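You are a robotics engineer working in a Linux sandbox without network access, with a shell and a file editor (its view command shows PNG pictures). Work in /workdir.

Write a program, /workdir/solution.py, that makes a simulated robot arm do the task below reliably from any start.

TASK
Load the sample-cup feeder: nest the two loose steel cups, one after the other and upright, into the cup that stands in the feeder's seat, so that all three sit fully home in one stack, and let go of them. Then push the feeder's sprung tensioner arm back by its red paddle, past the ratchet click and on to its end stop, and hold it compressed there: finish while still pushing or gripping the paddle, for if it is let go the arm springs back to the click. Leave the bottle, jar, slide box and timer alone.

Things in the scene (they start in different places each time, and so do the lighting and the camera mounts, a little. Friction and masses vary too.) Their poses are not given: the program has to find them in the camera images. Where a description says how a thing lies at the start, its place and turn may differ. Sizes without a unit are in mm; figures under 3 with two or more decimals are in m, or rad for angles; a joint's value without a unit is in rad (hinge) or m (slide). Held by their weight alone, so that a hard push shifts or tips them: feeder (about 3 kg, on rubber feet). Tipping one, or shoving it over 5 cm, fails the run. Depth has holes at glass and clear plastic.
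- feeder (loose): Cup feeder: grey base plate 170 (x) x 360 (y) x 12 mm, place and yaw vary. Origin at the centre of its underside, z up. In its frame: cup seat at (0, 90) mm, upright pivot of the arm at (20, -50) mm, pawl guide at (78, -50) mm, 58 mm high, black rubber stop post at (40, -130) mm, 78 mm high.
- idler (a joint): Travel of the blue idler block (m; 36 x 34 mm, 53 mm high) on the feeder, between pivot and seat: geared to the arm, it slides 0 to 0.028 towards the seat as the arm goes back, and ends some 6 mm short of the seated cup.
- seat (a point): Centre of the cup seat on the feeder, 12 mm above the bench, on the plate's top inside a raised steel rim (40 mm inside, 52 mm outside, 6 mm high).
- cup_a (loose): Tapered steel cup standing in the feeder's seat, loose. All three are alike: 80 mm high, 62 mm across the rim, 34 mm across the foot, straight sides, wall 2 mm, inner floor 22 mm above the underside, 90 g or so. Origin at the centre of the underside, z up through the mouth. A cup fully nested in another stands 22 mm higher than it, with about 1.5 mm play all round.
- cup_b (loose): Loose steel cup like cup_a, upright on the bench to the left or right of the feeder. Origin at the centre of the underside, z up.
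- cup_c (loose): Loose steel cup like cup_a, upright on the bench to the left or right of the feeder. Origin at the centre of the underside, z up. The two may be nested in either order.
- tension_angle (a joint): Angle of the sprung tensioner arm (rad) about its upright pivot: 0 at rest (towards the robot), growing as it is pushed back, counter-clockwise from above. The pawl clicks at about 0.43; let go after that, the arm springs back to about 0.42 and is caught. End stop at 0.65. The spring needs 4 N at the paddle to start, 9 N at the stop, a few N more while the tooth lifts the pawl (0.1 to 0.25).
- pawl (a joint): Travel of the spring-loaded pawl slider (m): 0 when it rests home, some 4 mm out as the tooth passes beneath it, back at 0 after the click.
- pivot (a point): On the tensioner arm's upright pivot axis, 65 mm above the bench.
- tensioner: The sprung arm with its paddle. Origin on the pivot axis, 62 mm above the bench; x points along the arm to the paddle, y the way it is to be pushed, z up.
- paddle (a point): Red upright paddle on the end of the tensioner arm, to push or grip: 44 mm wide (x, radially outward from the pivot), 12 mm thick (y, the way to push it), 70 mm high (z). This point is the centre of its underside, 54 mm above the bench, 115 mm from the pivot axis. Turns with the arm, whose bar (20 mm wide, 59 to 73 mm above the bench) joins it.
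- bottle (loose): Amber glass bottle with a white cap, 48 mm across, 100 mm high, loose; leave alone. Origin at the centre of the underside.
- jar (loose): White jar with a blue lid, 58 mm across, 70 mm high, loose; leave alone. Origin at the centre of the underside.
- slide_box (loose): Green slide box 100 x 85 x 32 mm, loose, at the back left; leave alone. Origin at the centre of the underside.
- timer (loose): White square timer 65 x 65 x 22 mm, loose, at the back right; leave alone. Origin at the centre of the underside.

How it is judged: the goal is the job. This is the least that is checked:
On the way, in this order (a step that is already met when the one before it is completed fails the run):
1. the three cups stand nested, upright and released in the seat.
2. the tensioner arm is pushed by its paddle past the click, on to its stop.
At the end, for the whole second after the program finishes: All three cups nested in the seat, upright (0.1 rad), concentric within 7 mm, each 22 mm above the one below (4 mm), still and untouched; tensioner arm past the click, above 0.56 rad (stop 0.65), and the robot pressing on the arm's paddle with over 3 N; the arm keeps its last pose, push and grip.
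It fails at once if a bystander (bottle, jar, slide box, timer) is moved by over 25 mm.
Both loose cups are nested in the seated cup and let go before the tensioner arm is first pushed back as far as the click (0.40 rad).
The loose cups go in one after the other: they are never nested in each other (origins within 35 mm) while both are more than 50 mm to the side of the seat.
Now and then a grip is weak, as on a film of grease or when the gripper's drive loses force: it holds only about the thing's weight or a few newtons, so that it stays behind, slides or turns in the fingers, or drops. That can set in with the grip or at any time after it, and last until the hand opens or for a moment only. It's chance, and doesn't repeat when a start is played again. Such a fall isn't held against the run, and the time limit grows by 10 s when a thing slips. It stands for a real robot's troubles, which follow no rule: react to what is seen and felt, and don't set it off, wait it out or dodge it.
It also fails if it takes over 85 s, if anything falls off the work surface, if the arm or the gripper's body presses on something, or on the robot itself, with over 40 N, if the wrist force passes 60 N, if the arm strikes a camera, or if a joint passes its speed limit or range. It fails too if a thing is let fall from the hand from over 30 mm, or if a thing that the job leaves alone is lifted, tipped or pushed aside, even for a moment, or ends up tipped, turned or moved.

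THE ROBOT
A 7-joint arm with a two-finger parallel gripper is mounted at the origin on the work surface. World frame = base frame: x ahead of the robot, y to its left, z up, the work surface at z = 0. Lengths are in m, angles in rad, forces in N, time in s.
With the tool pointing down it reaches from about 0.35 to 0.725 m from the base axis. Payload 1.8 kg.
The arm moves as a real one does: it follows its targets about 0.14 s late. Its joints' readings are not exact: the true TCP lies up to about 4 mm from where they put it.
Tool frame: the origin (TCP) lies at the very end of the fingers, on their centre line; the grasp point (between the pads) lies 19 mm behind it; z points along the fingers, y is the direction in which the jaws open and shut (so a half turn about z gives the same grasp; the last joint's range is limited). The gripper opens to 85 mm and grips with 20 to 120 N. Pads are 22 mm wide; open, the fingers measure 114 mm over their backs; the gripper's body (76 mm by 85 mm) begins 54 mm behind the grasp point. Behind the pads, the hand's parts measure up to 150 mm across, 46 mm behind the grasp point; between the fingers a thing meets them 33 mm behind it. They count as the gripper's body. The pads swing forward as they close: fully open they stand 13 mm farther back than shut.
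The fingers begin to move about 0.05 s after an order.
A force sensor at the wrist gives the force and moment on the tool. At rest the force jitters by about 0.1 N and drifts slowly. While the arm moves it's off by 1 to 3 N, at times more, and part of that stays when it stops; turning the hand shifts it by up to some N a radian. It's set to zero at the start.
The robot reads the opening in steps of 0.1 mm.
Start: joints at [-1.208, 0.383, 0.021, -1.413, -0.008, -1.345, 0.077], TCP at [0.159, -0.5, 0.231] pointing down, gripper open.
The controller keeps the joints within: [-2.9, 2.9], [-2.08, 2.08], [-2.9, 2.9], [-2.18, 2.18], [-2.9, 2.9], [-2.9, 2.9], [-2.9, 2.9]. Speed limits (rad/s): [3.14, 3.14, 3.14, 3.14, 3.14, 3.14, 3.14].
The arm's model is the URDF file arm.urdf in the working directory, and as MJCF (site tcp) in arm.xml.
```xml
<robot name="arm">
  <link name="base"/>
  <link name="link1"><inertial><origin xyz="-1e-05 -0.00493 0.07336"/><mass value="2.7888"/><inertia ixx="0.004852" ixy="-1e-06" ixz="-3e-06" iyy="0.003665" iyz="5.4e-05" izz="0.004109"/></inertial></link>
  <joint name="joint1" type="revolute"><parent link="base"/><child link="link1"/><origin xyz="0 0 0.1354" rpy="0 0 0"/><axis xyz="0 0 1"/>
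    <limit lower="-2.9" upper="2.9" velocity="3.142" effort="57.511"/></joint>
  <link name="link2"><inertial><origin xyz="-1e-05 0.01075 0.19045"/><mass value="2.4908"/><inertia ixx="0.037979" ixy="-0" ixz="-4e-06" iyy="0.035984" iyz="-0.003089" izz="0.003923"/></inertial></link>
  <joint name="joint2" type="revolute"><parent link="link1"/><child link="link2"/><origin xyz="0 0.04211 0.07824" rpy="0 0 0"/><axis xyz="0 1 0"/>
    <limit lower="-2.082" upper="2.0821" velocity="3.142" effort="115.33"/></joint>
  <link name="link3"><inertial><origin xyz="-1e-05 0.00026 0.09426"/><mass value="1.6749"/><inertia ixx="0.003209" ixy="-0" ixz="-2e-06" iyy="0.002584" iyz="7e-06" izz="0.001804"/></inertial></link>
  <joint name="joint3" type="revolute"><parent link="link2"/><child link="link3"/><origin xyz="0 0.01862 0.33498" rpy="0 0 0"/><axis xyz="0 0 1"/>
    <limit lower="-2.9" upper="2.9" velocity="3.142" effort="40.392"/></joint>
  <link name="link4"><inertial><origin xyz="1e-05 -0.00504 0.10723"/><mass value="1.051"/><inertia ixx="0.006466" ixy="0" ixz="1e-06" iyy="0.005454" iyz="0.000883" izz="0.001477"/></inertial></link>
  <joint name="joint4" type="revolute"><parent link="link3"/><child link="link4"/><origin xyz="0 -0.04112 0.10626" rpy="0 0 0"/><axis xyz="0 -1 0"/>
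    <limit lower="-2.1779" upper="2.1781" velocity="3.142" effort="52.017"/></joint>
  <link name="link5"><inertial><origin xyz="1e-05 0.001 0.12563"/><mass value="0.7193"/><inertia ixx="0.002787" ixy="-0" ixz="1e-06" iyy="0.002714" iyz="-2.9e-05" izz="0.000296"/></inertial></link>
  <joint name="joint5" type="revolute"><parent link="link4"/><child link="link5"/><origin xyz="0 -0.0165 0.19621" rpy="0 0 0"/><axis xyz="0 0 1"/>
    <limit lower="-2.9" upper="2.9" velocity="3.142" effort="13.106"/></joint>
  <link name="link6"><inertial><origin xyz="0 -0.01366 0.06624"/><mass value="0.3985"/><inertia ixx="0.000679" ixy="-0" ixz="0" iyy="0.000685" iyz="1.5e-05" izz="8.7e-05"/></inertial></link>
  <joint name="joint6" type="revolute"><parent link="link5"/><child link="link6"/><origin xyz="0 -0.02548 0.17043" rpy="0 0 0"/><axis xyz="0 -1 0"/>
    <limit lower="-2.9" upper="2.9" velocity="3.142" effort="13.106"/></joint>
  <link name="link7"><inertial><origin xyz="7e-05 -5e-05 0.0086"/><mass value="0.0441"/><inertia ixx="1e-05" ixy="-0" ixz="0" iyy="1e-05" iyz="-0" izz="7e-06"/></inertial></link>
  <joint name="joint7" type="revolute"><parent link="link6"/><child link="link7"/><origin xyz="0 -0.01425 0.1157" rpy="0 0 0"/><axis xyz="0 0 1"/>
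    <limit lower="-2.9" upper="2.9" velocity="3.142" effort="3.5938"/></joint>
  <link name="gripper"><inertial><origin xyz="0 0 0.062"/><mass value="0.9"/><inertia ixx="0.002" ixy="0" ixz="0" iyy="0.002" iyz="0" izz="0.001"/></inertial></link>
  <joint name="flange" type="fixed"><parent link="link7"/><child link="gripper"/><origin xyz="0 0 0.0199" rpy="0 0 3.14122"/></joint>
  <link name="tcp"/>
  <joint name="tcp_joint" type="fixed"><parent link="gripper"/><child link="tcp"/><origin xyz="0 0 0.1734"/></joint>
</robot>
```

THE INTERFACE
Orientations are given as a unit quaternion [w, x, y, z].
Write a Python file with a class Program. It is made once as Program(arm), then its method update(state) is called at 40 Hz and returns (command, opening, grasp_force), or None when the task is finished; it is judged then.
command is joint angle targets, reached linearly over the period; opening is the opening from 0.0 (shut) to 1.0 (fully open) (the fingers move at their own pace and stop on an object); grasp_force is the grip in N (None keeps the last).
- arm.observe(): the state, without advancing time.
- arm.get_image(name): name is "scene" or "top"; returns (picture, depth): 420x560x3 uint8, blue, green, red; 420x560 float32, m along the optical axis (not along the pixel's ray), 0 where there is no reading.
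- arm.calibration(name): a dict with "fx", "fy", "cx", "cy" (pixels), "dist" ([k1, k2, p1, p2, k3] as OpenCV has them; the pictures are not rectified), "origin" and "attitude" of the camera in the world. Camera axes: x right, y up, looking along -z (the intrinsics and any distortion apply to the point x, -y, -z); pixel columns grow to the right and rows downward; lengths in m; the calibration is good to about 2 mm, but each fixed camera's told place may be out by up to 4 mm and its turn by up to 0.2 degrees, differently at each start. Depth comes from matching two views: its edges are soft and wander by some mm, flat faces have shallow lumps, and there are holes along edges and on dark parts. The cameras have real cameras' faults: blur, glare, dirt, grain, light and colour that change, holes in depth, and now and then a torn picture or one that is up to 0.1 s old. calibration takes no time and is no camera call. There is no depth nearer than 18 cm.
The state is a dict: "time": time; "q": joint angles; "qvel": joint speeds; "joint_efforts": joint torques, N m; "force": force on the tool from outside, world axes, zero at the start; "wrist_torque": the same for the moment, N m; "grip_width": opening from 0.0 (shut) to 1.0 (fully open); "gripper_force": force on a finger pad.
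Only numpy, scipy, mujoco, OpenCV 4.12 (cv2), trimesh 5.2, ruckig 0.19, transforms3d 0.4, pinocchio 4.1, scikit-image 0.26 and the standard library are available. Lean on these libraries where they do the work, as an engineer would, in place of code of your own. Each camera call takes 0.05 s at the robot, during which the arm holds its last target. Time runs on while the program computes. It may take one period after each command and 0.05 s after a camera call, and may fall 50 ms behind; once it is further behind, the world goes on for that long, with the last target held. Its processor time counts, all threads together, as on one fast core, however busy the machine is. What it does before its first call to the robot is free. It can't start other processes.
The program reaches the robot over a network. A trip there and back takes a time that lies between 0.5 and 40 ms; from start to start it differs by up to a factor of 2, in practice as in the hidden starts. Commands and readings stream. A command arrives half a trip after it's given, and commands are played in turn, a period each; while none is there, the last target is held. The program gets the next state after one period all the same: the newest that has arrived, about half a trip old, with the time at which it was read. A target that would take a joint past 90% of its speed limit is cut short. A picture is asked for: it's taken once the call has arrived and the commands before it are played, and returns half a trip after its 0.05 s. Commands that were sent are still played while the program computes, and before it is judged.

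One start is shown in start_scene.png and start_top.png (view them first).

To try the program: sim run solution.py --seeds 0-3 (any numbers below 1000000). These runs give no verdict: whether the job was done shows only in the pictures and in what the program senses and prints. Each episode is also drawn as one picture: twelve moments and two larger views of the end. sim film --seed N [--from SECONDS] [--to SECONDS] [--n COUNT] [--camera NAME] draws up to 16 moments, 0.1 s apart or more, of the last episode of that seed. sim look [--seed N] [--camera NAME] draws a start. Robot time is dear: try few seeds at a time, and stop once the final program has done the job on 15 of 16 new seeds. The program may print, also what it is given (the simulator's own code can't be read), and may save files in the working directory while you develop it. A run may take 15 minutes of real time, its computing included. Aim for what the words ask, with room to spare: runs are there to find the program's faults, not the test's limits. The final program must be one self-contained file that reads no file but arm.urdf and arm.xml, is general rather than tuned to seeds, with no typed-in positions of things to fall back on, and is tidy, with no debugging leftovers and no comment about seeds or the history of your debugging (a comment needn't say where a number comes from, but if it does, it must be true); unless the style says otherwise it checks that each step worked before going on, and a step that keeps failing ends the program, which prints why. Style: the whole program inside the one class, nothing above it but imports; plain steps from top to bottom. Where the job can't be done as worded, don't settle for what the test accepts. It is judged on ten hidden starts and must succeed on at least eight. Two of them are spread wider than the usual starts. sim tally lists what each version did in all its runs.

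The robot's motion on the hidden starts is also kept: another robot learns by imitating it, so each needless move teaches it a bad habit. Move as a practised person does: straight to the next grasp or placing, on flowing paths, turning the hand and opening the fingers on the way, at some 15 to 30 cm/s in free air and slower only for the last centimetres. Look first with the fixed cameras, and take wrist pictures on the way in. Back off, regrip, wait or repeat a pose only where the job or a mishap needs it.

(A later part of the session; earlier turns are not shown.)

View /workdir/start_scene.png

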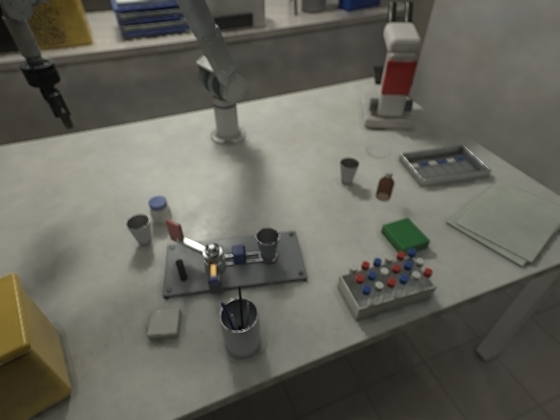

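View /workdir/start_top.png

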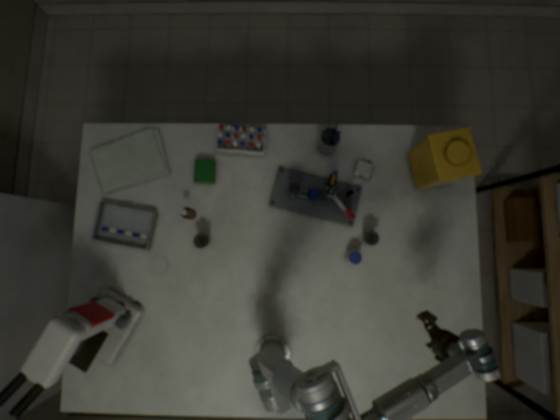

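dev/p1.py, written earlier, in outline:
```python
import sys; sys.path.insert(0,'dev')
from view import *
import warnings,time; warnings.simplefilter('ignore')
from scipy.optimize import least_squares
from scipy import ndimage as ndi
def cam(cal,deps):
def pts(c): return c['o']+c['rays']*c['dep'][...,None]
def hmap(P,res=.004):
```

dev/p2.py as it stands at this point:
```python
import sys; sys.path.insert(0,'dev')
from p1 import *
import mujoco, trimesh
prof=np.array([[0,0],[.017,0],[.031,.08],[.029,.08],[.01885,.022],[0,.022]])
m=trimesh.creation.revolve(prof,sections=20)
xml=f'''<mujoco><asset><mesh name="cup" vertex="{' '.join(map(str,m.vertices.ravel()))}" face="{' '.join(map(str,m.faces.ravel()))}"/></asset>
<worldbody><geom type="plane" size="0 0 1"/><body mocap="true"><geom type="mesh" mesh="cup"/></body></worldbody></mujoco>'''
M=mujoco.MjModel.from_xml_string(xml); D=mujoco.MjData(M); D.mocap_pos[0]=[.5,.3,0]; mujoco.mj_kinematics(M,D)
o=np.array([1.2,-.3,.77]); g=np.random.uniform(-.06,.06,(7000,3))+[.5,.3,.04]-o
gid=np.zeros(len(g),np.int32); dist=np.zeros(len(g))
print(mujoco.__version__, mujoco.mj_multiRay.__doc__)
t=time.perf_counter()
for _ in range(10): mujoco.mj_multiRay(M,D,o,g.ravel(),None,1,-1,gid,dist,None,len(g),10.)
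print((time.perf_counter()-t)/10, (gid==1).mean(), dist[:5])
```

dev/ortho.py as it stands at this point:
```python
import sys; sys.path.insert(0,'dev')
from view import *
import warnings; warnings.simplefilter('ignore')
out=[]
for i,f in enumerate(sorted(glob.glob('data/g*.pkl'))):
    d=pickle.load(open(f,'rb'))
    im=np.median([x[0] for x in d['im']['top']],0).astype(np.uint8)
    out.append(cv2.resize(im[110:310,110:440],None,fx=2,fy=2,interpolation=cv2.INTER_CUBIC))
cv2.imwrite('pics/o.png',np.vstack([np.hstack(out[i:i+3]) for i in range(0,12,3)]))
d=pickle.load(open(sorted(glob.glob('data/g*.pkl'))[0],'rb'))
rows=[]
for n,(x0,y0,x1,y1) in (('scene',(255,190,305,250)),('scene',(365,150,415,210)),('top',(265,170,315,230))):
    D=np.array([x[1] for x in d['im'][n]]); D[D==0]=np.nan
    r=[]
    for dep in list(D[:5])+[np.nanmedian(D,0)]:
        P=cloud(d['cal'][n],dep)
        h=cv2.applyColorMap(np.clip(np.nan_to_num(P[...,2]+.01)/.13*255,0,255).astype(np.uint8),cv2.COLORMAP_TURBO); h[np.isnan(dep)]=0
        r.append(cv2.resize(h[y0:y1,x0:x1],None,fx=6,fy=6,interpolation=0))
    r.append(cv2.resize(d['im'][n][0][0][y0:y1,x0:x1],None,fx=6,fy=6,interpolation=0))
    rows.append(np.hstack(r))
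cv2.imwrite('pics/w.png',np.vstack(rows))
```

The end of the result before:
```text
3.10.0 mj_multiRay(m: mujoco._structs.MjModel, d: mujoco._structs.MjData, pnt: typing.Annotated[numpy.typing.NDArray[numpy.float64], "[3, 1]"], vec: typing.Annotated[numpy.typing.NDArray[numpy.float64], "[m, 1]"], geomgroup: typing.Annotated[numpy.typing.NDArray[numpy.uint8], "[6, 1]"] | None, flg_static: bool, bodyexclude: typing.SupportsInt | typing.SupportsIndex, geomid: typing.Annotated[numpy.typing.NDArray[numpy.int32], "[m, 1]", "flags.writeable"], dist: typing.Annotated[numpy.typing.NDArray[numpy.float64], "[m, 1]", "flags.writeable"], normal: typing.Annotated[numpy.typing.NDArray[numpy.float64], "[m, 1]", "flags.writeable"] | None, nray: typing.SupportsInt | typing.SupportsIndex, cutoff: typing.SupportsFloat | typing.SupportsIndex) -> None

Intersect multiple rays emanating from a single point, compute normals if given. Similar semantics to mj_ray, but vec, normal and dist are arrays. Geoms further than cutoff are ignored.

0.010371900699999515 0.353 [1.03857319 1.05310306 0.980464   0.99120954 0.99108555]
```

```bash
cd /workdir; cat > dev/p2.py <<'E'
import sys; sys.path.insert(0,'dev')
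from p1 import *
import mujoco, trimesh
from scipy.optimize import approx_fprime
prof=np.array([[0,0],[.017,0],[.031,.08],[.029,.08],[.01885,.022],[0,.022]])
m=trimesh.creation.revolve(prof,sections=20)
xml=f'''<mujoco><asset><mesh name="cup" vertex="{' '.join(map(str,m.vertices.ravel()))}" face="{' '.join(map(str,m.faces.ravel()))}"/></asset>
<worldbody><geom type="plane" size="0 0 1"/><body mocap="true"><geom type="mesh" mesh="cup"/></body></worldbody></mujoco>'''
M=mujoco.MjModel.from_xml_string(xml); D=mujoco.MjData(M)
def win(c,p,r):
    d=p-c['o']; cs=(c['rays']@d)/np.linalg.norm(c['rays'],axis=2); v,u=np.unravel_index(cs.argmax(),cs.shape)
    return np.s_[v-r:v+r+1,u-r:u+r+1]
def rend(c,w,k,s):
    g=np.ascontiguousarray(c['rays'][w]); n=g.shape[0]*g.shape[1]; gid=np.zeros(n,np.int32); dist=np.zeros(n)
    mujoco.mj_kinematics(M,D); mujoco.mj_multiRay(M,D,c['o'],g.ravel(),None,1,-1,gid,dist,None,n,10.)
    d=dist.reshape(g.shape[:2])
    if k==1: d=cv2.erode(d,cv2.getStructuringElement(cv2.MORPH_CROSS,(3,3)))
    if k==2: d=cv2.erode(d,np.ones((3,3)))
    if k==3: d=cv2.erode(d,cv2.getStructuringElement(cv2.MORPH_ELLIPSE,(5,5)))
    if k==4: d=(d+cv2.erode(d,np.ones((3,3))))/2
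    return cv2.GaussianBlur(d,(0,0),s)
def fit(c,x0,r,k,s):
    w=win(c,np.r_[x0,.04],r)
    def f(x):
        D.mocap_pos[0]=[*x,0]; return np.nan_to_num(rend(c,w,k,s)-c['dep'][w]).ravel()
    R=least_squares(f,x0,jac=lambda x:approx_fprime(x,f,.002),loss='soft_l1',f_scale=.005,max_nfev=7,x_scale=.01)
    return R.x,np.sqrt(np.mean(np.minimum(R.fun**2,.02**2))),R.fun.reshape(2*r+1,-1)
data=[]
for i,f in enumerate(sorted(glob.glob('data/g*.pkl'))):
    d=pickle.load(open(f,'rb'))
    C={n:cam(d['cal'][n],[x[1] for x in d['im'][n]]) for n in ('scene','top')}
    H=hmap(pts(C['top'])); lab,n=ndi.label(ndi.binary_closing(H>.035)); cs=[]
    for l in range(1,n+1):
        ij=np.argwhere(lab==l); xy=(ij+.5)*.004+[.1,-.6]
        if 120<len(ij)<400 and abs(xy[:,1].mean())>.22 and .25<xy[:,0].mean()<.72:
            x,e,_=fit(C['top'],xy.mean(0),12,2,1.2)
            if e<.007: cs.append(x)
    data.append((d,C,cs)); print(i,len(cs),end=';')
print()
for n,r in (('top',12),('scene',20)):
  for k in (0,1,4,2,3):
    print(n,k,[round(1000*np.median([fit(C[n],x,r,k,s)[1] for d,C,cs in data[:6] for x in cs]),2) for s in (.6,.9,1.2,1.5,1.9)])
pickle.dump(data,open('/tmp/data.pkl','wb'))
E
python dev/p2.py
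```

```text
0 0;1 0;2 0;3 0;4 0;5 0;6 0;7 0;8 0;9 0;10 0;11 0;
top 0 [np.float64(nan), np.float64(nan), np.float64(nan), np.float64(nan), np.float64(nan)]
top 1 [np.float64(nan), np.float64(nan), np.float64(nan), np.float64(nan), np.float64(nan)]
top 4 [np.float64(nan), np.float64(nan), np.float64(nan), np.float64(nan), np.float64(nan)]
top 2 [np.float64(nan), np.float64(nan), np.float64(nan), np.float64(nan), np.float64(nan)]
top 3 [np.float64(nan), np.float64(nan), np.float64(nan), np.float64(nan), np.float64(nan)]
scene 0 [np.float64(nan), np.float64(nan), np.float64(nan), np.float64(nan), np.float64(nan)]
scene 1 [np.float64(nan), np.float64(nan), np.float64(nan), np.float64(nan), np.float64(nan)]
scene 4 [np.float64(nan), np.float64(nan), np.float64(nan), np.float64(nan), np.float64(nan)]
scene 2 [np.float64(nan), np.float64(nan), np.float64(nan), np.float64(nan), np.float64(nan)]
scene 3 [np.float64(nan), np.float64(nan), np.float64(nan), np.float64(nan), np.float64(nan)]
```

```bash
cd /workdir; sed -i 's/if e<.007: cs.append(x)/print(len(ij),x.round(3),round(e,4)) if i<3 else 0\n            if H[lab==l].mean()<.052: cs.append(x)/; s/round(1000\*np.median(\(.*\)),2) for s/round(1000*float(np.median(\1)),2) for s/' dev/p2.py; python dev/p2.py
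```

```text
175 [ 0.426 -0.35 ] 0.0126
141 [0.54  0.369] 0.0123
0 2;156 [ 0.445 -0.481] 0.0129
173 [ 0.562 -0.383] 0.0134
1 2;182 [0.396 0.364] 0.0131
2 1;3 2;4 2;5 2;6 2;7 1;8 1;9 1;10 2;11 2;
top 0 [10.82, 9.91, 8.82, 8.81, 9.58]
top 1 [12.24, 11.86, 11.77, 11.73, 11.61]
top 4 [11.36, 10.93, 10.65, 10.78, 11.04]
top 2 [12.84, 12.71, 12.69, 12.56, 12.62]
top 3 [13.34, 13.21, 13.18, 13.32, 13.22]
scene 0 [10.67, 10.66, 10.41, 10.19, 10.15]
scene 1 [11.38, 11.33, 11.46, 11.77, 11.88]
scene 4 [11.33, 10.84, 11.07, 11.16, 11.32]
scene 2 [11.51, 11.72, 11.74, 12.0, 12.48]
scene 3 [13.03, 12.83, 13.03, 13.18, 13.02]
```

```bash
cd /workdir; sed -i '/^data=\[\]/,$d' dev/p2.py; cat > dev/p3.py <<'E'
import sys; sys.path.insert(0,'dev')
from p2 import *
data=pickle.load(open('/tmp/data.pkl','rb'))
rows=[]
col=lambda a,lo,hi: cv2.resize(cv2.applyColorMap(np.clip(np.nan_to_num((a-lo)/(hi-lo))*255,0,255).astype(np.uint8),cv2.COLORMAP_TURBO),(300,300),interpolation=0)
for d,C,cs in data[:2]:
  for x in cs:
    row=[]
    for n,r in (('top',12),('scene',20)):
        c=C[n]
        for _ in range(3): x2,e,res=fit(c,x if _==0 else x2,r,0,1.2)
        print(n,x2,e)
        w=win(c,np.r_[x2,.04],r); z=lambda dd:c['o'][2]+c['rays'][w][...,2]*dd
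        D.mocap_pos[0]=[*x2,0]; m=rend(c,w,0,1.2)
        row+=[col(z(c['dep'][w]),-.01,.1),col(z(m),-.01,.1),col(m-c['dep'][w],-.03,.03)]
    rows.append(np.hstack(row))
cv2.imwrite('pics/w.png',np.vstack(rows))
E
python dev/p3.py
```

View /workdir/pics/w.png

```text
top [ 0.42094042 -0.34352032] 0.008797874116603521
scene [ 0.43623994 -0.35347916] 0.011102168533152828
top [0.5370264  0.36483442] 0.005109616232022349
scene [0.53659706 0.36657742] 0.006563404668420215
top [ 0.44601236 -0.48229738] 0.005336957954500451
scene [ 0.43779987 -0.48450538] 0.004709968033335736
top [ 0.56230659 -0.374295  ] 0.009466788073580715
scene [ 0.57483374 -0.38094664] 0.010813169055698372
```

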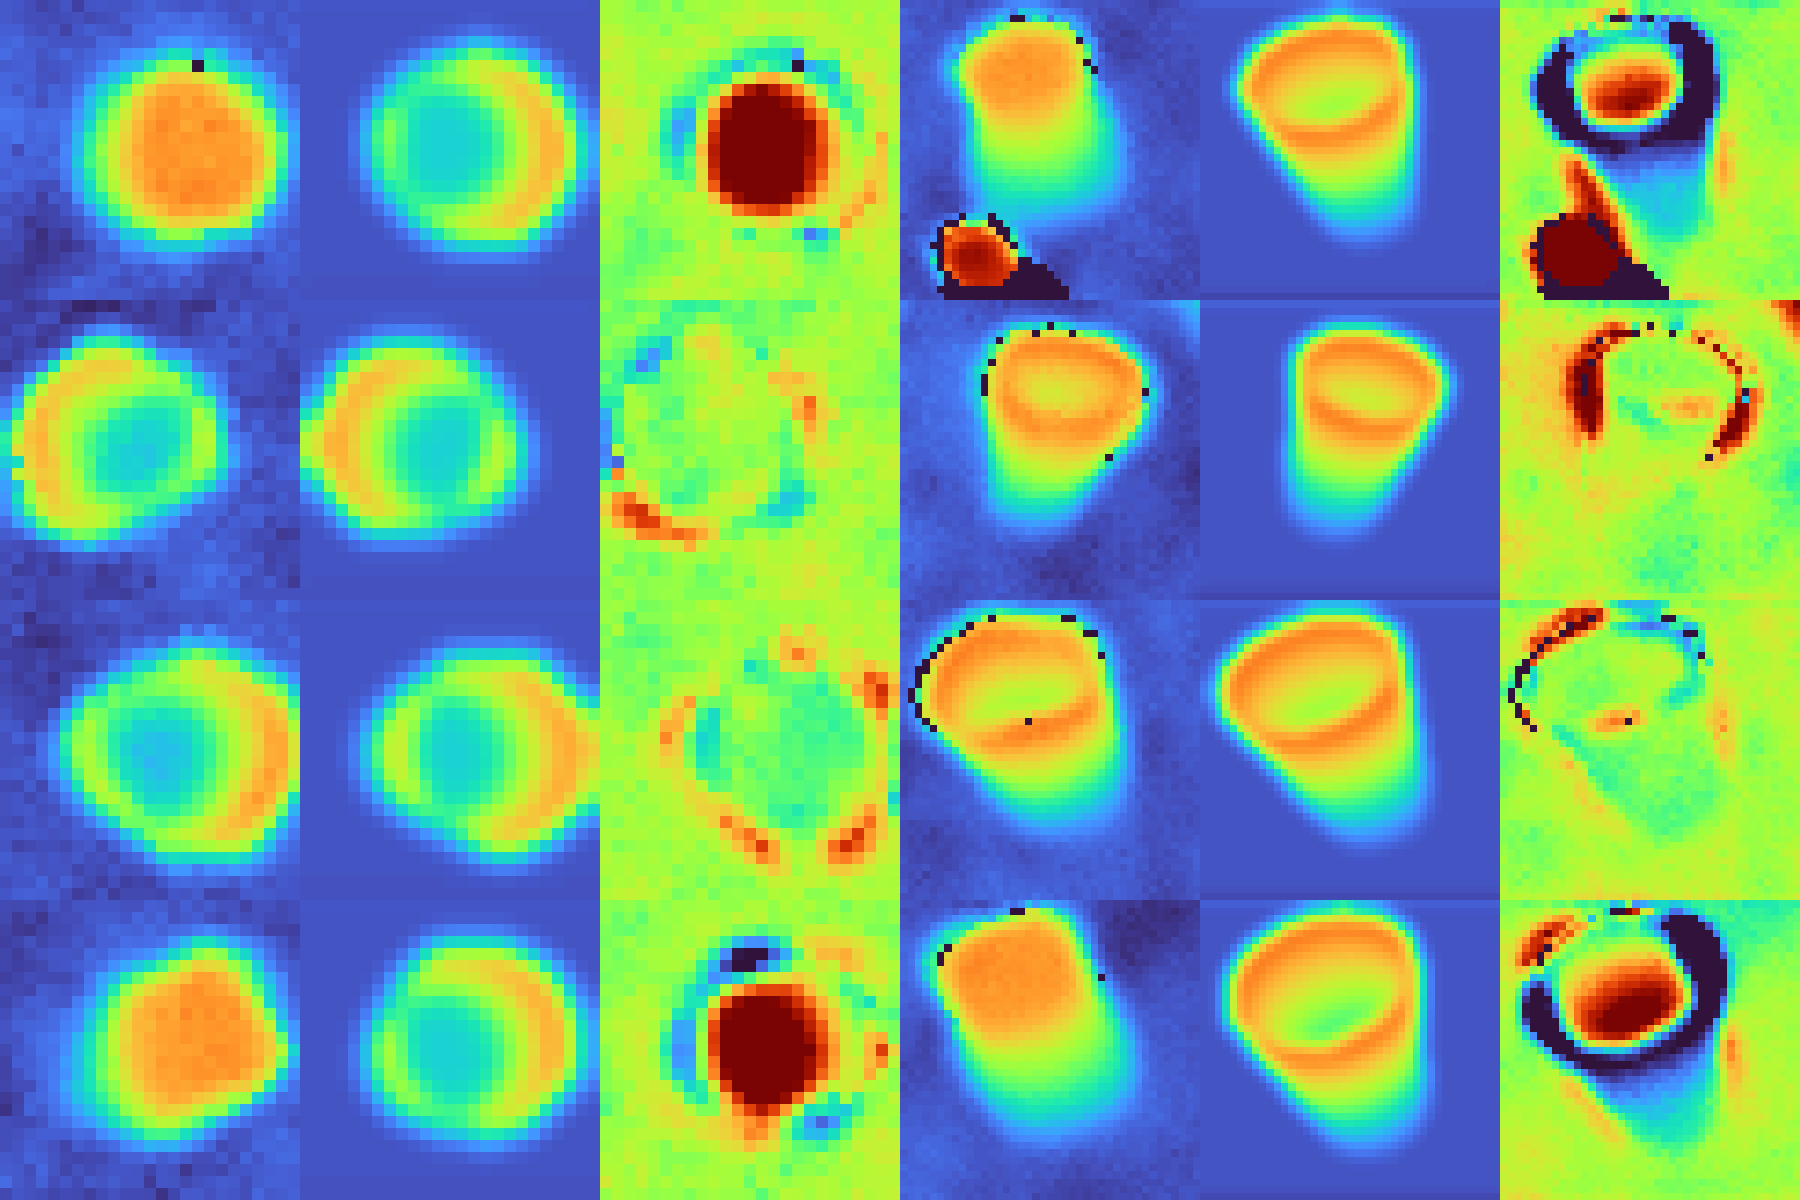

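```bash
cd /workdir; cat > solution.py <<'E'
import cv2
import mujoco
import numpy as np
import ruckig
import trimesh
from scipy import ndimage
from scipy.interpolate import BSpline
from scipy.optimize import approx_fprime, least_squares
from scipy.spatial.transform import Rotation, Slerp


class Program:
    """Nests two loose cups in the feeder's seated cup, then holds the tensioner on its stop."""

    PERIOD = 0.025
    UP = np.array([0.0, 0.0, 1.0])

    # Cups.
    CUP_HEIGHT = 0.080
    CUP_RIM = 0.031
    NEST_STEP = 0.022
    CUP_PROFILE = [(0, 0), (0.017, 0), (0.031, 0.08), (0.029, 0.08), (0.019, 0.022), (0, 0.022)]

    # Feeder, in its own frame.
    SEAT = np.array([0.0, 0.090, 0.012])
    PIVOT = np.array([0.020, -0.050, 0.0])
    ARM_TRAVEL = 0.65
    ARM_REST = -np.pi / 2 - ARM_TRAVEL
    PADDLE_RADIUS = 0.115

    # Hand.
    STROKE = 0.085
    GRIP_FORCE = 40.0
    GRIP_DEPTH = 0.022

    # Height map of the bench.
    MAP_CORNER = np.array([0.10, -0.70])
    MAP_SHAPE = (160, 280)
    MAP_CELL = 0.005

    def __init__(self, arm):
        self.arm = arm
        self.robot = mujoco.MjModel.from_xml_path("arm.xml")
        self.robot_data = mujoco.MjData(self.robot)
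        self.world = self.build_world()
        self.world_data = mujoco.MjData(self.world)
        self.cameras = {name: self.build_camera(name) for name in ("top", "scene")}
        self.state = arm.observe()
        self.q = np.array(self.state["q"])
        self.pos, self.rot = self.tool_pose(self.q)
        self.opening = 1.0
        self.steps = self.job()

    def update(self, state):
        self.state = state
        try:
            next(self.steps)
        except StopIteration:
            return None
        return self.q.copy(), self.opening, self.GRIP_FORCE

    # ------------------------------------------------------------------ the job

    def job(self):
        views = self.look(("top", "scene"), 4, level=True)
        self.heights = self.height_map(views["top"])
        self.find_feeder(views)
        cups = self.find_cups(views)
        print("feeder", self.feeder, "seat", self.seat, "cups", cups)
        sight = self.seat - self.cameras["scene"]["origin"]
        yaw = np.arctan2(sight[1], sight[0])
        cups.sort(key=lambda c: np.linalg.norm(c - self.pos))
        for level, cup in enumerate(cups, 1):
            grasp = cup + (self.CUP_HEIGHT - self.GRIP_DEPTH) * self.UP
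            self.opening = 1.0
            yield from self.glide(self.arch(grasp, 0.17), self.grasp_turn(grasp, yaw))
            yield from self.wait(0.15)
            self.opening = 0.0
            yield from self.wait(0.5)
            print("grip", self.state["time"], self.state["grip_width"] * 85)
            home = self.seat + (level * self.NEST_STEP + self.CUP_HEIGHT - self.GRIP_DEPTH) * self.UP
            yield from self.glide(self.arch(home + 0.072 * self.UP, 0.22), self.hand_down(yaw))
            yield from self.wait(0.3)
            self.look(("scene",), 4)
            yield from self.glide([home + 0.012 * self.UP], speed=0.12, end_speed=0.02)
            base = self.state["force"].copy()
            while self.state["force"][2] - base[2] < 3 and self.pos[2] > home[2] - 0.008:
                yield self.aim(self.pos - 0.02 * self.PERIOD * self.UP, self.rot)
            print("touch", self.state["time"], self.tool_pose(self.state["q"])[0] - home, self.state["force"] - base)
            yield from self.wait(0.3)
            self.opening = 1.0
            yield from self.wait(0.4)
        start, turn = self.paddle_pose(-0.27)
        yield from self.glide([self.pos + 0.05 * self.UP])
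        self.opening = 0.0
        yield from self.glide(self.arch(start, 0.19), turn)
        yield from self.wait(0.3)
        self.look(("top", "scene"), 3)
        base = self.state["force"].copy()
        angle = -0.27
        while angle < 0.8:
            angle += self.PERIOD * (0.4 if angle < 0.4 else 0.06)
            yield self.aim(*self.paddle_pose(angle))
            if angle > 0.42 and np.linalg.norm((self.state["force"] - base)[:2]) > 13:
                break
        print("stop", self.state["time"], angle, self.state["force"] - base)
        yield from self.wait(1.0)
        self.look(("top", "scene"), 3)

    def paddle_pose(self, angle):
        bearing = self.feeder[2] + self.ARM_REST + angle
        radial = np.array([np.cos(bearing), np.sin(bearing), 0.0])
        ahead = np.cross(self.UP, radial)
        point = self.on_feeder(self.PIVOT) + self.PADDLE_RADIUS * radial - 0.017 * ahead
        return point + 0.098 * self.UP, self.hand_down(bearing + np.pi / 2)

    # ------------------------------------------------------------------ moving

    def tool_pose(self, q):
        self.robot_data.qpos[:] = q
        mujoco.mj_kinematics(self.robot, self.robot_data)
        site = self.robot_data.site("tcp")
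        return site.xpos.copy(), Rotation.from_matrix(site.xmat.reshape(3, 3))

    def solve_joints(self, pos, rot, q, rounds):
        """Damped least squares from q; the spare freedom keeps the elbow over the arm."""
        jac = np.zeros((6, 7))
        for _ in range(rounds):
            now_pos, now_rot = self.tool_pose(q)
            error = np.r_[pos - now_pos, (rot * now_rot.inv()).as_rotvec()]
            mujoco.mj_comPos(self.robot, self.robot_data)
            mujoco.mj_jacSite(self.robot, self.robot_data, jac[:3], jac[3:], 0)
            rows = np.vstack([jac, 0.01 * np.eye(7)[2], 0.005 * np.eye(7)])
            step = np.linalg.lstsq(rows, np.r_[error, -0.001 * q[2], np.zeros(7)], rcond=None)[0]
            q = np.clip(q + np.clip(step, -0.3, 0.3), *(self.robot.jnt_range.T + [[0.03], [-0.03]]))
        return q

    def aim(self, pos, rot):
        self.pos, self.rot = pos, rot
        self.q = self.solve_joints(pos, rot, self.q, 3)

    def hand_down(self, yaw):
        """Hand pointing down with its x axis along yaw, or the reverse if that is the shorter turn."""
        options = [Rotation.from_euler("xz", [np.pi, yaw + half]) for half in (0, np.pi)]
        return min(options, key=lambda r: (r * self.rot.inv()).magnitude())

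    def grasp_turn(self, grasp, yaw):
        cells = np.argwhere(self.heights > 0.04)
        near = self.MAP_CORNER + (cells + 0.5) * self.MAP_CELL - grasp[:2]
        near = near[np.linalg.norm(near, axis=1) > 0.05]

        def merit(turn):
            c, s = np.cos(yaw + turn), np.sin(yaw + turn)
            outside = np.maximum(np.abs(near @ [[c, -s], [s, c]]) - [0.02, 0.07], 0)
            return min(np.linalg.norm(outside, axis=1).min(), 0.04) - 0.005 * abs(turn)

        return self.hand_down(yaw + max(np.linspace(-np.pi / 2, np.pi / 2, 19), key=merit))

    def arch(self, goal, height):
        """Control points that rise from here, cross at the given height and come down on the goal."""
        up = np.r_[self.pos[:2], max(height, self.pos[2])]
        over = np.r_[goal[:2], max(height, goal[2])]
        middle = (up + over) / 2
        middle[:2] *= max(1.0, 0.42 / np.linalg.norm(middle[:2]))
        lead = min(0.07 / np.linalg.norm(middle - up), 0.5)
        return [(self.pos + 2 * up) / 3, up, up + lead * (middle - up), middle,
                over + lead * (middle - over), over, (goal + 2 * over) / 3, goal]

    def glide(self, points, rot=None, speed=0.28, end_speed=0.0):
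        points = np.array([self.pos, *points])
        degree = min(2, len(points) - 1)
        knots = np.r_[[0] * degree, np.linspace(0, 1, len(points) - degree + 1), [1] * degree]
        path = BSpline(knots, points, degree)(np.linspace(0, 1, 400))
        along = np.r_[0, np.cumsum(np.linalg.norm(np.diff(path, axis=0), axis=1))]
        turn = Slerp([0, 1], Rotation.concatenate([self.rot, self.rot if rot is None else rot]))
        limits, timing = ruckig.InputParameter(1), ruckig.Trajectory(1)
        limits.current_position = [0.0]
        limits.target_position, limits.target_velocity = [along[-1]], [end_speed]
        limits.max_velocity, limits.max_acceleration, limits.max_jerk = [speed], [0.7], [5.0]
        ruckig.Ruckig(1).calculate(limits, timing)
        for t in np.linspace(0, timing.duration, int(timing.duration / self.PERIOD) + 2)[1:]:
            s = timing.at_time(t)[0][0]
            share = np.clip((s / along[-1] - 0.08) / 0.74, 0, 1)
            pos = np.array([np.interp(s, along, axis) for axis in path.T])
            yield self.aim(pos, turn(share * share * (3 - 2 * share)))

    def wait(self, seconds):
        for _ in range(round(seconds / self.PERIOD)):
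            yield

    # ------------------------------------------------------------------ seeing

    def build_world(self):
        """Shapes of the bench, feeder and cups, for predicting depth pictures."""
        cup = trimesh.creation.revolve(self.CUP_PROFILE, sections=16)
        cup_body = '<body mocap="true" pos="0 0 -1"><geom type="mesh" mesh="cup"/></body>'
        return mujoco.MjModel.from_xml_string(f"""
        <mujoco>
          <compiler angle="radian"/>
          <default><geom type="box"/></default>
          <asset><mesh name="cup" vertex="{' '.join(map(str, cup.vertices.ravel()))}"
                                  face="{' '.join(map(str, cup.faces.ravel()))}"/></asset>
          <worldbody>
            <geom name="bench" type="plane" size="0 0 1"/>
            <body name="feeder" mocap="true">
              <geom name="plate" pos="0 0 .006" size=".085 .18 .006"/>
              <geom name="idler" pos="0 .015 .0265" size=".018 .017 .0265"/>
              <geom name="pawl" pos=".08 -.05 .033" size=".028 .013 .033"/>
              <geom name="post" type="cylinder" pos=".04 -.13 .039" size=".009 .039"/>
              <geom name="hub" type="cylinder" pos=".02 -.05 .044" size=".026 .044"/>
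            </body>
            <body name="tensioner" mocap="true">
              <geom name="bar" pos=".05 0 .066" size=".05 .01 .007"/>
              <geom name="paddle" pos=".115 0 .089" size=".022 .006 .035"/>
            </body>
            {3 * cup_body}
          </worldbody>
        </mujoco>""")

    def build_camera(self, name):
        cal = self.arm.calibration(name)
        matrix = np.array([[cal["fx"], 0, cal["cx"]], [0, cal["fy"], cal["cy"]], [0, 0, 1]])
        pixels = np.dstack(np.meshgrid(np.arange(560.0), np.arange(420.0))).reshape(-1, 1, 2)
        flat = cv2.undistortPoints(pixels, matrix, np.array(cal["dist"])).reshape(420, 560, 2)
        return {"matrix": matrix, "dist": np.array(cal["dist"]), "origin": np.array(cal["origin"]),
                "rays": np.dstack([flat, np.ones((420, 560))]), "scale": 1.0,
                "axes": Rotation.from_quat(cal["attitude"], scalar_first=True).as_matrix() * [1, -1, -1]}

    def look(self, names, frames, level=False):
        """Mean depth of a few frames from each named camera; NaN where there is no reading."""
        views = {}
        for name in names:
            camera = self.cameras[name]
            depths = np.array([self.arm.get_image(name)[1] for _ in range(frames)])
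            count = np.count_nonzero(depths, axis=0)
            depth = depths.sum(axis=0) / np.where(count > 0, count, np.nan)
            if level:
                self.level_camera(camera, depth)
            views[name] = depth * camera["scale"]
        return views

    def cloud(self, camera, depth, window=np.s_[:, :]):
        return camera["origin"] + (camera["rays"][window] * depth[window][..., None]) @ camera["axes"].T

    def level_camera(self, camera, depth):
        """Correct the camera's tilt and depth scale so that the bench comes out at z = 0."""
        x, y, z = self.cloud(camera, depth, np.s_[::3, ::3]).reshape(-1, 3).T
        bench = (abs(z) < 0.025) & (abs(x - 0.5) < 0.35) & (abs(y) < 0.5)
        terms = np.c_[x - camera["origin"][0], y - camera["origin"][1], np.ones(len(z))][bench]
        z, keep = z[bench], slice(None)
        for _ in range(6):
            plane = np.linalg.lstsq(terms[keep], z[keep], rcond=None)[0]
            miss = z - terms @ plane
            keep = abs(miss) < 2.2 * miss[keep].std()
        camera["axes"] = Rotation.from_rotvec([-plane[1], plane[0], 0]).as_matrix() @ camera["axes"]
        camera["scale"] = camera["origin"][2] / (camera["origin"][2] - plane[2])

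    def height_map(self, depth):
        points = self.cloud(self.cameras["top"], depth).reshape(-1, 3)
        points = points[abs(points[:, 2] - 0.06) < 0.09]
        cells = np.floor((points[:, :2] - self.MAP_CORNER) / self.MAP_CELL).astype(int)
        inside = ((cells >= 0) & (cells < self.MAP_SHAPE)).all(axis=1)
        heights = np.zeros(self.MAP_SHAPE, np.float32)
        np.maximum.at(heights, tuple(cells[inside].T), points[inside, 2].astype(np.float32))
        return heights

    def on_feeder(self, point):
        return np.r_[self.feeder[:2], 0] + Rotation.from_euler("z", self.feeder[2]).apply(point)

    def put_feeder(self, pose, angle=0.0):
        self.feeder = np.array(pose)
        self.world_data.mocap_pos[:2] = self.on_feeder([0, 0, 0]), self.on_feeder(self.PIVOT)
        turns = Rotation.from_euler("z", [[pose[2]], [pose[2] + self.ARM_REST + angle]])
        self.world_data.mocap_quat[:2] = turns.as_quat(scalar_first=True)
        self.world_data.mocap_pos[2] = self.on_feeder(self.SEAT)

    def put_cup(self, index, foot, axis=UP):
        self.world_data.mocap_pos[2 + index] = foot
        mujoco.mju_quatZ2Vec(self.world_data.mocap_quat[2 + index], axis)

    def cast(self, origin, rays):
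        """Distances, in ray lengths, at which the rays meet the model."""
        count = rays.size // 3
        hit, reach = np.zeros(count, np.int32), np.zeros(count)
        mujoco.mj_kinematics(self.world, self.world_data)
        mujoco.mj_multiRay(self.world, self.world_data, origin, rays.ravel(), None, True, -1,
                           hit, reach, None, count, 10.0)
        return reach.reshape(rays.shape[:-1])

    def fit(self, views, place, guess, steps, centre, half_size, stride=1):
        """Adjust the numbers given to place() until the model's depth matches the views within a box.

        Returns the numbers and the share of the box's pixels that still disagree.
        """
        corners = centre + half_size * (2 * np.array(list(np.ndindex(2, 2, 2))) - 1)
        patches = []
        for name, depth in views.items():
            camera = self.cameras[name]
            local = (corners - camera["origin"]) @ camera["axes"]
            pixels = cv2.projectPoints(local, np.zeros(3), np.zeros(3), camera["matrix"], camera["dist"])[0]
            low = np.clip(pixels.min(axis=(0, 1)), 0, [550, 410]).astype(int)
            high = np.maximum(pixels.max(axis=(0, 1)), low + 8).astype(int)
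            window = np.s_[low[1]:high[1] + 1:stride, low[0]:high[0] + 1:stride]
            patches.append((camera["origin"], camera["rays"][window] @ camera["axes"].T, depth[window]))

        def misfit(numbers):
            place(numbers)
            parts = [cv2.GaussianBlur(self.cast(origin, rays), (0, 0), 1.3 / stride) - seen
                     for origin, rays, seen in patches]
            return np.concatenate([part[np.isfinite(part)] for part in parts] + [[0.0]])

        numbers = np.array(guess, float)
        for _ in range(6):
            miss = misfit(numbers)
            slopes = np.array([misfit(numbers + nudge) - miss for nudge in np.diag(steps)]).T
            weight = 1 / np.sqrt(1 + (miss / 0.015) ** 2)
            change = np.linalg.lstsq(slopes * weight[:, None], -miss * weight, rcond=None)[0]
            numbers += 1.4 * change * steps
            if abs(change).max() < 0.15:
                break
        return numbers, np.mean(abs(misfit(numbers)) > 0.02)

    def find_feeder(self, views):
        self.put_feeder([0, 0, 0])
        grid = np.mgrid[-40:41, -40:41].transpose(1, 2, 0) * self.MAP_CELL
        shape = 20 * (1 - self.cast(20 * self.UP, np.dstack([grid, np.full((81, 81), -20.0)]))) if False else \
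            3 * (1 - self.cast(3 * self.UP, np.dstack([grid, np.full((81, 81), -3.0)])))
        shape, heights = (cv2.GaussianBlur(np.float32(h), (0, 0), 1.5) for h in (shape, self.heights))
        matches = []
        for yaw in np.arange(-180, 180, 6):
            turned = cv2.warpAffine(shape, cv2.getRotationMatrix2D((40, 40), float(yaw), 1), (81, 81))
            _, score, _, (col, row) = cv2.minMaxLoc(cv2.matchTemplate(heights, turned, cv2.TM_CCOEFF))
            matches.append((score, *(self.MAP_CORNER + (np.array([row, col]) + 40.5) * self.MAP_CELL), np.radians(yaw)))
        guess = np.array(max(matches)[1:])
        pose, wrong = self.fit(views, self.put_feeder, guess, [0.003, 0.003, 0.02],
                               np.r_[guess[:2], 0.04], [0.11, 0.18, 0.04], 2)
        print("feeder guess", guess.round(3), pose.round(4), wrong)
        self.seat = self.on_feeder(self.SEAT)

    def find_cups(self, views):
        filled = ndimage.gaussian_filter(np.float32(self.heights > 0.035), 3.5)
        cells = np.argwhere((filled == ndimage.maximum_filter(filled, 11)) & (filled > 0.3))
        found = []
        for spot in self.MAP_CORNER + (cells + 0.5) * self.MAP_CELL:
            local = Rotation.from_euler("z", -self.feeder[2]).apply(np.r_[spot - self.feeder[:2], 0])
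            if not 0.28 < np.linalg.norm(spot) < 0.78 or (abs(local[:2]) < [0.11, 0.18]).all():
                continue
            fits = [self.fit({name: depth}, lambda xy: self.put_cup(1, [*xy, 0]), spot, [0.002, 0.002],
                             np.r_[spot, 0.04], [0.035, 0.035, 0.04]) for name, depth in views.items()]
            print("  cand", spot.round(3), [(f[0].round(4), round(float(f[1]), 3)) for f in fits], (1000*(fits[0][0]-fits[1][0])).round(1))
            found.append((fits[0][1], np.r_[0.6 * fits[0][0] + 0.4 * fits[1][0], 0]))
        return [cup for _, cup in sorted(found, key=lambda f: f[0])[:2]]
E
cat > dev/off.py <<'E'
import sys,pickle,glob,time; sys.path.insert(0,'.')
import numpy as np
from solution import Program
class Fake:
    def __init__(s,d): s.d=d; s.i={'top':0,'scene':0}
    def calibration(s,n): return s.d['cal'][n]
    def observe(s): return s.d['state']
    def get_image(s,n): s.i[n]+=1; return s.d['im'][n][(s.i[n]-1)%len(s.d['im'][n])]
if __name__=='__main__':
  import cv2; cv2.setNumThreads(1)
  for f in sorted(glob.glob('data/g*.pkl')):
    p=Program(Fake(pickle.load(open(f,'rb')))); t=time.process_time(); p.update(p.state); print(f,round(time.process_time()-t,2))
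  print(p.rot.as_matrix().round(2))
E
OMP_NUM_THREADS=1 OPENBLAS_NUM_THREADS=1 python dev/off.py
```

```text
feeder guess [ 0.608 -0.127  0.105] [ 0.6088 -0.1259  0.0848] 0.02704553235193427
  cand [0.148 0.558] [(array([0.1501, 0.5554]), 0.467), (array([0.1481, 0.56  ]), 0.52)] [ 2.  -4.5]
  cand [0.222 0.673] [(array([0.2104, 0.6636]), 0.397), (array([0.2151, 0.6658]), 0.455)] [-4.7 -2.2]
  cand [0.388 0.378] [(array([0.3923, 0.3557]), 0.04), (array([0.3915, 0.3539]), 0.092)] [0.8 1.8]
  cand [ 0.418 -0.352] [(array([ 0.4201, -0.344 ]), 0.171), (array([ 0.4309, -0.3541]), 0.235)] [-10.9  10.1]
  cand [0.538 0.388] [(array([0.5369, 0.3657]), 0.007), (array([0.5372, 0.368 ]), 0.087)] [-0.2 -2.3]
feeder [ 0.60882396 -0.12588581  0.08481479] seat [ 0.60119978 -0.03620932  0.012     ] cups [array([0.53701869, 0.36663017, 0.        ]), array([0.39198653, 0.35497513, 0.        ])]
data/g000_952.pkl 0.35
feeder guess [ 0.548  0.068 -0.419] [ 0.5436  0.067  -0.3804] 0.05398457583547558
  cand [0.143 0.562] [(array([0.1434, 0.5606]), 0.605), (array([0.1404, 0.5627]), 0.551)] [ 3.  -2.1]
  cand [0.228 0.668] [(array([0.2172, 0.6575]), 0.386), (array([0.2177, 0.6673]), 0.417)] [-0.4 -9.8]
  cand [ 0.448 -0.507] [(array([ 0.4459, -0.4839]), 0.004), (array([ 0.437 , -0.4853]), 0.012)] [9.  1.3]
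  cand [0.488 0.348] [(array([0.4896, 0.3268]), 0.029), (array([0.4874, 0.3261]), 0.074)] [2.2 0.7]
  cand [ 0.562 -0.382] [(array([ 0.5618, -0.375 ]), 0.175), (array([ 0.5713, -0.3812]), 0.156)] [-9.4  6.3]
feeder [ 0.5436478   0.06695989 -0.38041139] seat [0.57706503 0.15052597 0.012     ] cups [array([ 0.44235511, -0.48447125,  0.        ]), array([0.48868428, 0.32654218, 0.        ])]
data/g001_950.pkl 0.42
feeder guess [ 0.438 -0.132 -0.314] [ 0.4377 -0.1324 -0.3157] 0.01585958976527807
  cand [0.143 0.562] [(array([0.1424, 0.5634]), 0.561), (array([0.15  , 0.5692]), 0.577)] [-7.6 -5.8]
  cand [0.222 0.668] [(array([0.2158, 0.6598]), 0.433), (array([0.2133, 0.6605]), 0.437)] [ 2.5 -0.7]
  cand [0.392 0.368] [(array([0.3933, 0.3576]), 0.192), (array([0.4031, 0.3568]), 0.226)] [-9.8  0.7]
  cand [ 0.478 -0.487] [(array([ 0.4784, -0.4682]), 0.0), (array([ 0.4791, -0.4629]), 0.007)] [-0.7 -5.3]
  cand [0.532 0.312] [(array([0.5247, 0.2985]), 0.056), (array([0.5261, 0.2969]), 0.147)] [-1.4  1.6]
feeder [ 0.43773694 -0.1324313  -0.31568708] seat [ 0.46567921 -0.04687881  0.012     ] cups [array([ 0.47870012, -0.4661196 ,  0.        ]), array([0.52528428, 0.2978388 , 0.        ])]
data/g002_948.pkl 0.37
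feeder guess [0.558 0.118 0.314] [0.5579 0.1141 0.3443] 0.060148902821316616
  cand [0.132 0.562] [(array([0.1341, 0.5606]), 0.567), (array([0.1518, 0.5771]), 0.639)] [-17.7 -16.5]
  cand [0.218 0.678] [(array([0.2104, 0.6669]), 0.433), (array([0.2149, 0.6624]), 0.473)] [-4.5  4.5]
  cand [0.402 0.332] [(array([0.4042, 0.3207]), 0.192), (array([0.4196, 0.3184]), 0.134)] [-15.4   2.2]
  cand [0.483 0.448] [(array([0.4809, 0.4309]), 0.028), (array([0.4849, 0.4318]), 0.26)] [-4.  -0.9]
  cand [ 0.658 -0.307] [(array([ 0.6424, -0.2962]), 0.006), (array([ 0.6464, -0.3017]), 0.006)] [-4.   5.5]
feeder [0.55793005 0.11407637 0.34429732] seat [0.52755188 0.19879452 0.012     ] cups [array([ 0.64402306, -0.29839262,  0.        ]), array([0.48246015, 0.43126499, 0.        ])]
data/g003_949.pkl 0.42
feeder guess [ 0.622 -0.047 -0.209] [ 0.6227 -0.0473 -0.2134] 0.03346677341873499
  cand [0.138 0.558] [(array([0.14  , 0.5547]), 0.517), (array([0.1504, 0.5767]), 0.518)] [-10.4 -22. ]
  cand [0.218 0.668] [(array([0.2099, 0.6535]), 0.386), (array([0.2118, 0.6637]), 0.487)] [ -1.9 -10.2]
  cand [ 0.448 -0.372] [(array([ 0.4473, -0.3605]), 0.224), (array([ 0.4584, -0.3643]), 0.177)] [-11.1   3.8]
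  cand [0.452 0.468] [(array([0.4516, 0.4569]), 0.236), (array([0.4512, 0.4541]), 0.261)] [0.4 2.8]
  cand [ 0.528 -0.467] [(array([ 0.5203, -0.4484]), 0.0), (array([ 0.5183, -0.4451]), 0.007)] [ 2.  -3.3]
feeder [ 0.62271372 -0.04731397 -0.21337298] seat [0.64177191 0.04064503 0.012     ] cups [array([ 0.51948027, -0.44707776,  0.        ]), array([ 0.45173657, -0.3620217 ,  0.        ])]
data/g004_3359.pkl 0.35
feeder guess [ 0.588  0.038 -0.209] [ 0.5865  0.0381 -0.1843] 0.037481259370314844
  cand [0.138 0.562] [(array([0.137 , 0.5614]), 0.626), (array([0.1461, 0.5582]), 0.544)] [-9.2  3.2]
  cand [0.222 0.668] [(array([0.2116, 0.657 ]), 0.401), (array([0.2114, 0.6635]), 0.447)] [ 0.3 -6.6]
  cand [ 0.488 -0.402] [(array([ 0.4818, -0.3836]), 0.004), (array([ 0.4836, -0.3846]), 0.112)] [-1.8  1. ]
  cand [0.513 0.438] [(array([0.5122, 0.4254]), 0.218), (array([0.5076, 0.4271]), 0.246)] [ 4.6 -1.7]
  cand [ 0.578 -0.362] [(array([ 0.5745, -0.3531]), 0.169), (array([ 0.5884, -0.3636]), 0.255)] [-13.9  10.5]
feeder [ 0.58651136  0.03810409 -0.18427079] seat [0.60300204 0.1265804  0.012     ] cups [array([ 0.48249588, -0.38400959,  0.        ]), array([ 0.58006389, -0.35726198,  0.        ])]
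data/g005_3358.pkl 0.26
feeder guess [ 0.632  0.078 -0.105] [ 0.635   0.0766 -0.1049] 0.08049480100394407
  cand [0.138 0.562] [(array([0.1383, 0.5622]), 0.584), (array([0.1311, 0.5715]), 0.622)] [ 7.2 -9.2]
  cand [0.218 0.673] [(array([0.2094, 0.66  ]), 0.401), (array([0.214 , 0.6596]), 0.453)] [-4.6  0.5]
  cand [0.373 0.423] [(array([0.3814, 0.405 ]), 0.021), (array([0.3814, 0.4031]), 0.05)] [-0.1  1.9]
  cand [0.538 0.342] [(array([0.5401, 0.3248]), 0.002), (array([0.5423, 0.3228]), 0.021)] [-2.3  1.9]
  cand [ 0.588 -0.297] [(array([ 0.5844, -0.2872]), 0.216), (array([ 0.5978, -0.2988]), 0.144)] [-13.5  11.6]
feeder [ 0.63504274  0.07664142 -0.10487076] seat [0.64446382 0.16614697 0.012     ] cups [array([0.54097374, 0.32398395, 0.        ]), array([0.38138425, 0.40424755, 0.        ])]
data/g006_3357.pkl 0.23
feeder guess [ 0.528  0.118 -0.314] [ 0.5271  0.117  -0.3135] 0.06697362913352867
  cand [0.138 0.562] [(array([0.1391, 0.5605]), 0.601), (array([0.1478, 0.5714]), 0.544)] [ -8.7 -10.9]
  cand [0.222 0.668] [(array([0.2146, 0.6599]), 0.43), (array([0.2072, 0.668 ]), 0.421)] [ 7.5 -8.1]
  cand [ 0.412 -0.297] [(array([ 0.414 , -0.2758]), 0.0), (array([ 0.4156, -0.2792]), 0.087)] [-1.7  3.4]
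  cand [0.438 0.383] [(array([0.4362, 0.372 ]), 0.165), (array([0.4441, 0.3769]), 0.155)] [-7.8 -4.9]
  cand [ 0.522 -0.392] [(array([ 0.516 , -0.3728]), 0.006), (array([ 0.5139, -0.3734]), 0.034)] [2.1 0.6]
feeder [ 0.52706443  0.1169716  -0.31349355] seat [0.55481898 0.20258519 0.012     ] cups [array([ 0.41461611, -0.27719612,  0.        ]), array([ 0.51512886, -0.37303011,  0.        ])]
data/g007_3353.pkl 0.23
feeder guess [ 0.588 -0.052 -0.314] [ 0.5862 -0.0459 -0.2873] 0.02964254577157803
  cand [0.143 0.558] [(array([0.15  , 0.5519]), 0.502), (array([0.143 , 0.5693]), 0.491)] [  7.  -17.4]
  cand [0.222 0.668] [(array([0.2101, 0.662 ]), 0.412), (array([0.2133, 0.6652]), 0.438)] [-3.2 -3.2]
  cand [ 0.353 -0.297] [(array([ 0.3575, -0.2764]), 0.0), (array([ 0.3538, -0.2716]), 0.027)] [ 3.6 -4.8]
  cand [0.538 0.428] [(array([0.5368, 0.4165]), 0.28), (array([0.5267, 0.4192]), 0.112)] [10.1 -2.6]
  cand [ 0.572 -0.327] [(array([ 0.5715, -0.3171]), 0.172), (array([ 0.5873, -0.3204]), 0.122)] [-15.8   3.4]
feeder [ 0.58619285 -0.04589724 -0.28727102] seat [0.6116931  0.04041462 0.012     ] cups [array([ 0.35600517, -0.27447808,  0.        ]), array([ 0.577816  , -0.31840635,  0.        ])]
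data/g008_5680.pkl 0.27
feeder guess [ 0.658 -0.067  0.209] [ 0.6528 -0.067   0.2297] 0.0719090326713645
  cand [0.143 0.562] [(array([0.1435, 0.561 ]), 0.55), (array([0.1463, 0.5628]), 0.559)] [-2.8 -1.8]
  cand [0.228 0.673] [(array([0.2177, 0.6599]), 0.37), (array([0.2128, 0.6693]), 0.395)] [ 4.9 -9.4]
  cand [ 0.342 -0.297] [(array([ 0.3483, -0.2781]), 0.02), (array([ 0.3427, -0.2799]), 0.018)] [5.5 1.8]
  cand [0.578 0.388] [(array([0.576 , 0.3757]), 0.141), (array([0.5807, 0.3766]), 0.154)] [-4.7 -0.8]
  cand [ 0.592 -0.327] [(array([ 0.5787, -0.3131]), 0.016), (array([ 0.5754, -0.3178]), 0.033)] [3.3 4.7]
feeder [ 0.65275732 -0.06695454  0.22965984] seat [0.63226915 0.02068241 0.012     ] cups [array([ 0.57737394, -0.3149548 ,  0.        ]), array([ 0.34606494, -0.27883183,  0.        ])]
data/g009_5676.pkl 0.29
feeder guess [0.528 0.003 0.209] [0.5277 0.0042 0.2291] 0.023463909325909724
  cand [0.138 0.562] [(array([0.1378, 0.5626]), 0.604), (array([0.1371, 0.579 ]), 0.663)] [  0.7 -16.4]
  cand [0.222 0.668] [(array([0.2144, 0.6601]), 0.389), (array([0.2153, 0.6627]), 0.448)] [-0.9 -2.6]
  cand [0.348 0.408] [(array([0.354 , 0.3889]), 0.002), (array([0.356 , 0.3891]), 0.038)] [-2.  -0.2]
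  cand [ 0.458 -0.392] [(array([ 0.4572, -0.3694]), 0.0), (array([ 0.4587, -0.3669]), 0.087)] [-1.5 -2.5]
  cand [0.558 0.363] [(array([0.5544, 0.3518]), 0.173), (array([0.569 , 0.3555]), 0.137)] [-14.6  -3.7]
feeder [0.52769313 0.00416028 0.22914367] seat [0.5072502  0.09180779 0.012     ] cups [array([ 0.45779216, -0.36843174,  0.        ]), array([0.35476885, 0.3889927 , 0.        ])]
data/g010_5675.pkl 0.24
feeder guess [ 0.617  0.048 -0.419] [ 0.6178  0.047  -0.3833] 0.04449648711943794
  cand [0.138 0.558] [(array([0.1379, 0.5572]), 0.516), (array([0.1416, 0.5567]), 0.559)] [-3.7  0.6]
  cand [0.218 0.668] [(array([0.2095, 0.6595]), 0.42), (array([0.2099, 0.6583]), 0.465)] [-0.4  1.2]
  cand [ 0.428 -0.322] [(array([ 0.4271, -0.3111]), 0.226), (array([ 0.4383, -0.322 ]), 0.145)] [-11.2  11. ]
  cand [ 0.462 -0.467] [(array([ 0.4656, -0.4539]), 0.008), (array([ 0.4656, -0.4585]), 0.032)] [-0.1  4.6]
  cand [0.582 0.423] [(array([0.5737, 0.4051]), 0.015), (array([0.5747, 0.4119]), 0.189)] [-1.1 -6.7]
feeder [ 0.61783248  0.04701742 -0.38327021] seat [0.65148847 0.13048762 0.012     ] cups [array([ 0.46560155, -0.45576593,  0.        ]), array([0.57408814, 0.4078176 , 0.        ])]
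data/g011_5678.pkl 0.22
[[ 0.31 -0.95  0.01]
 [-0.95 -0.31  0.01]
 [-0.   -0.01 -1.  ]]
```

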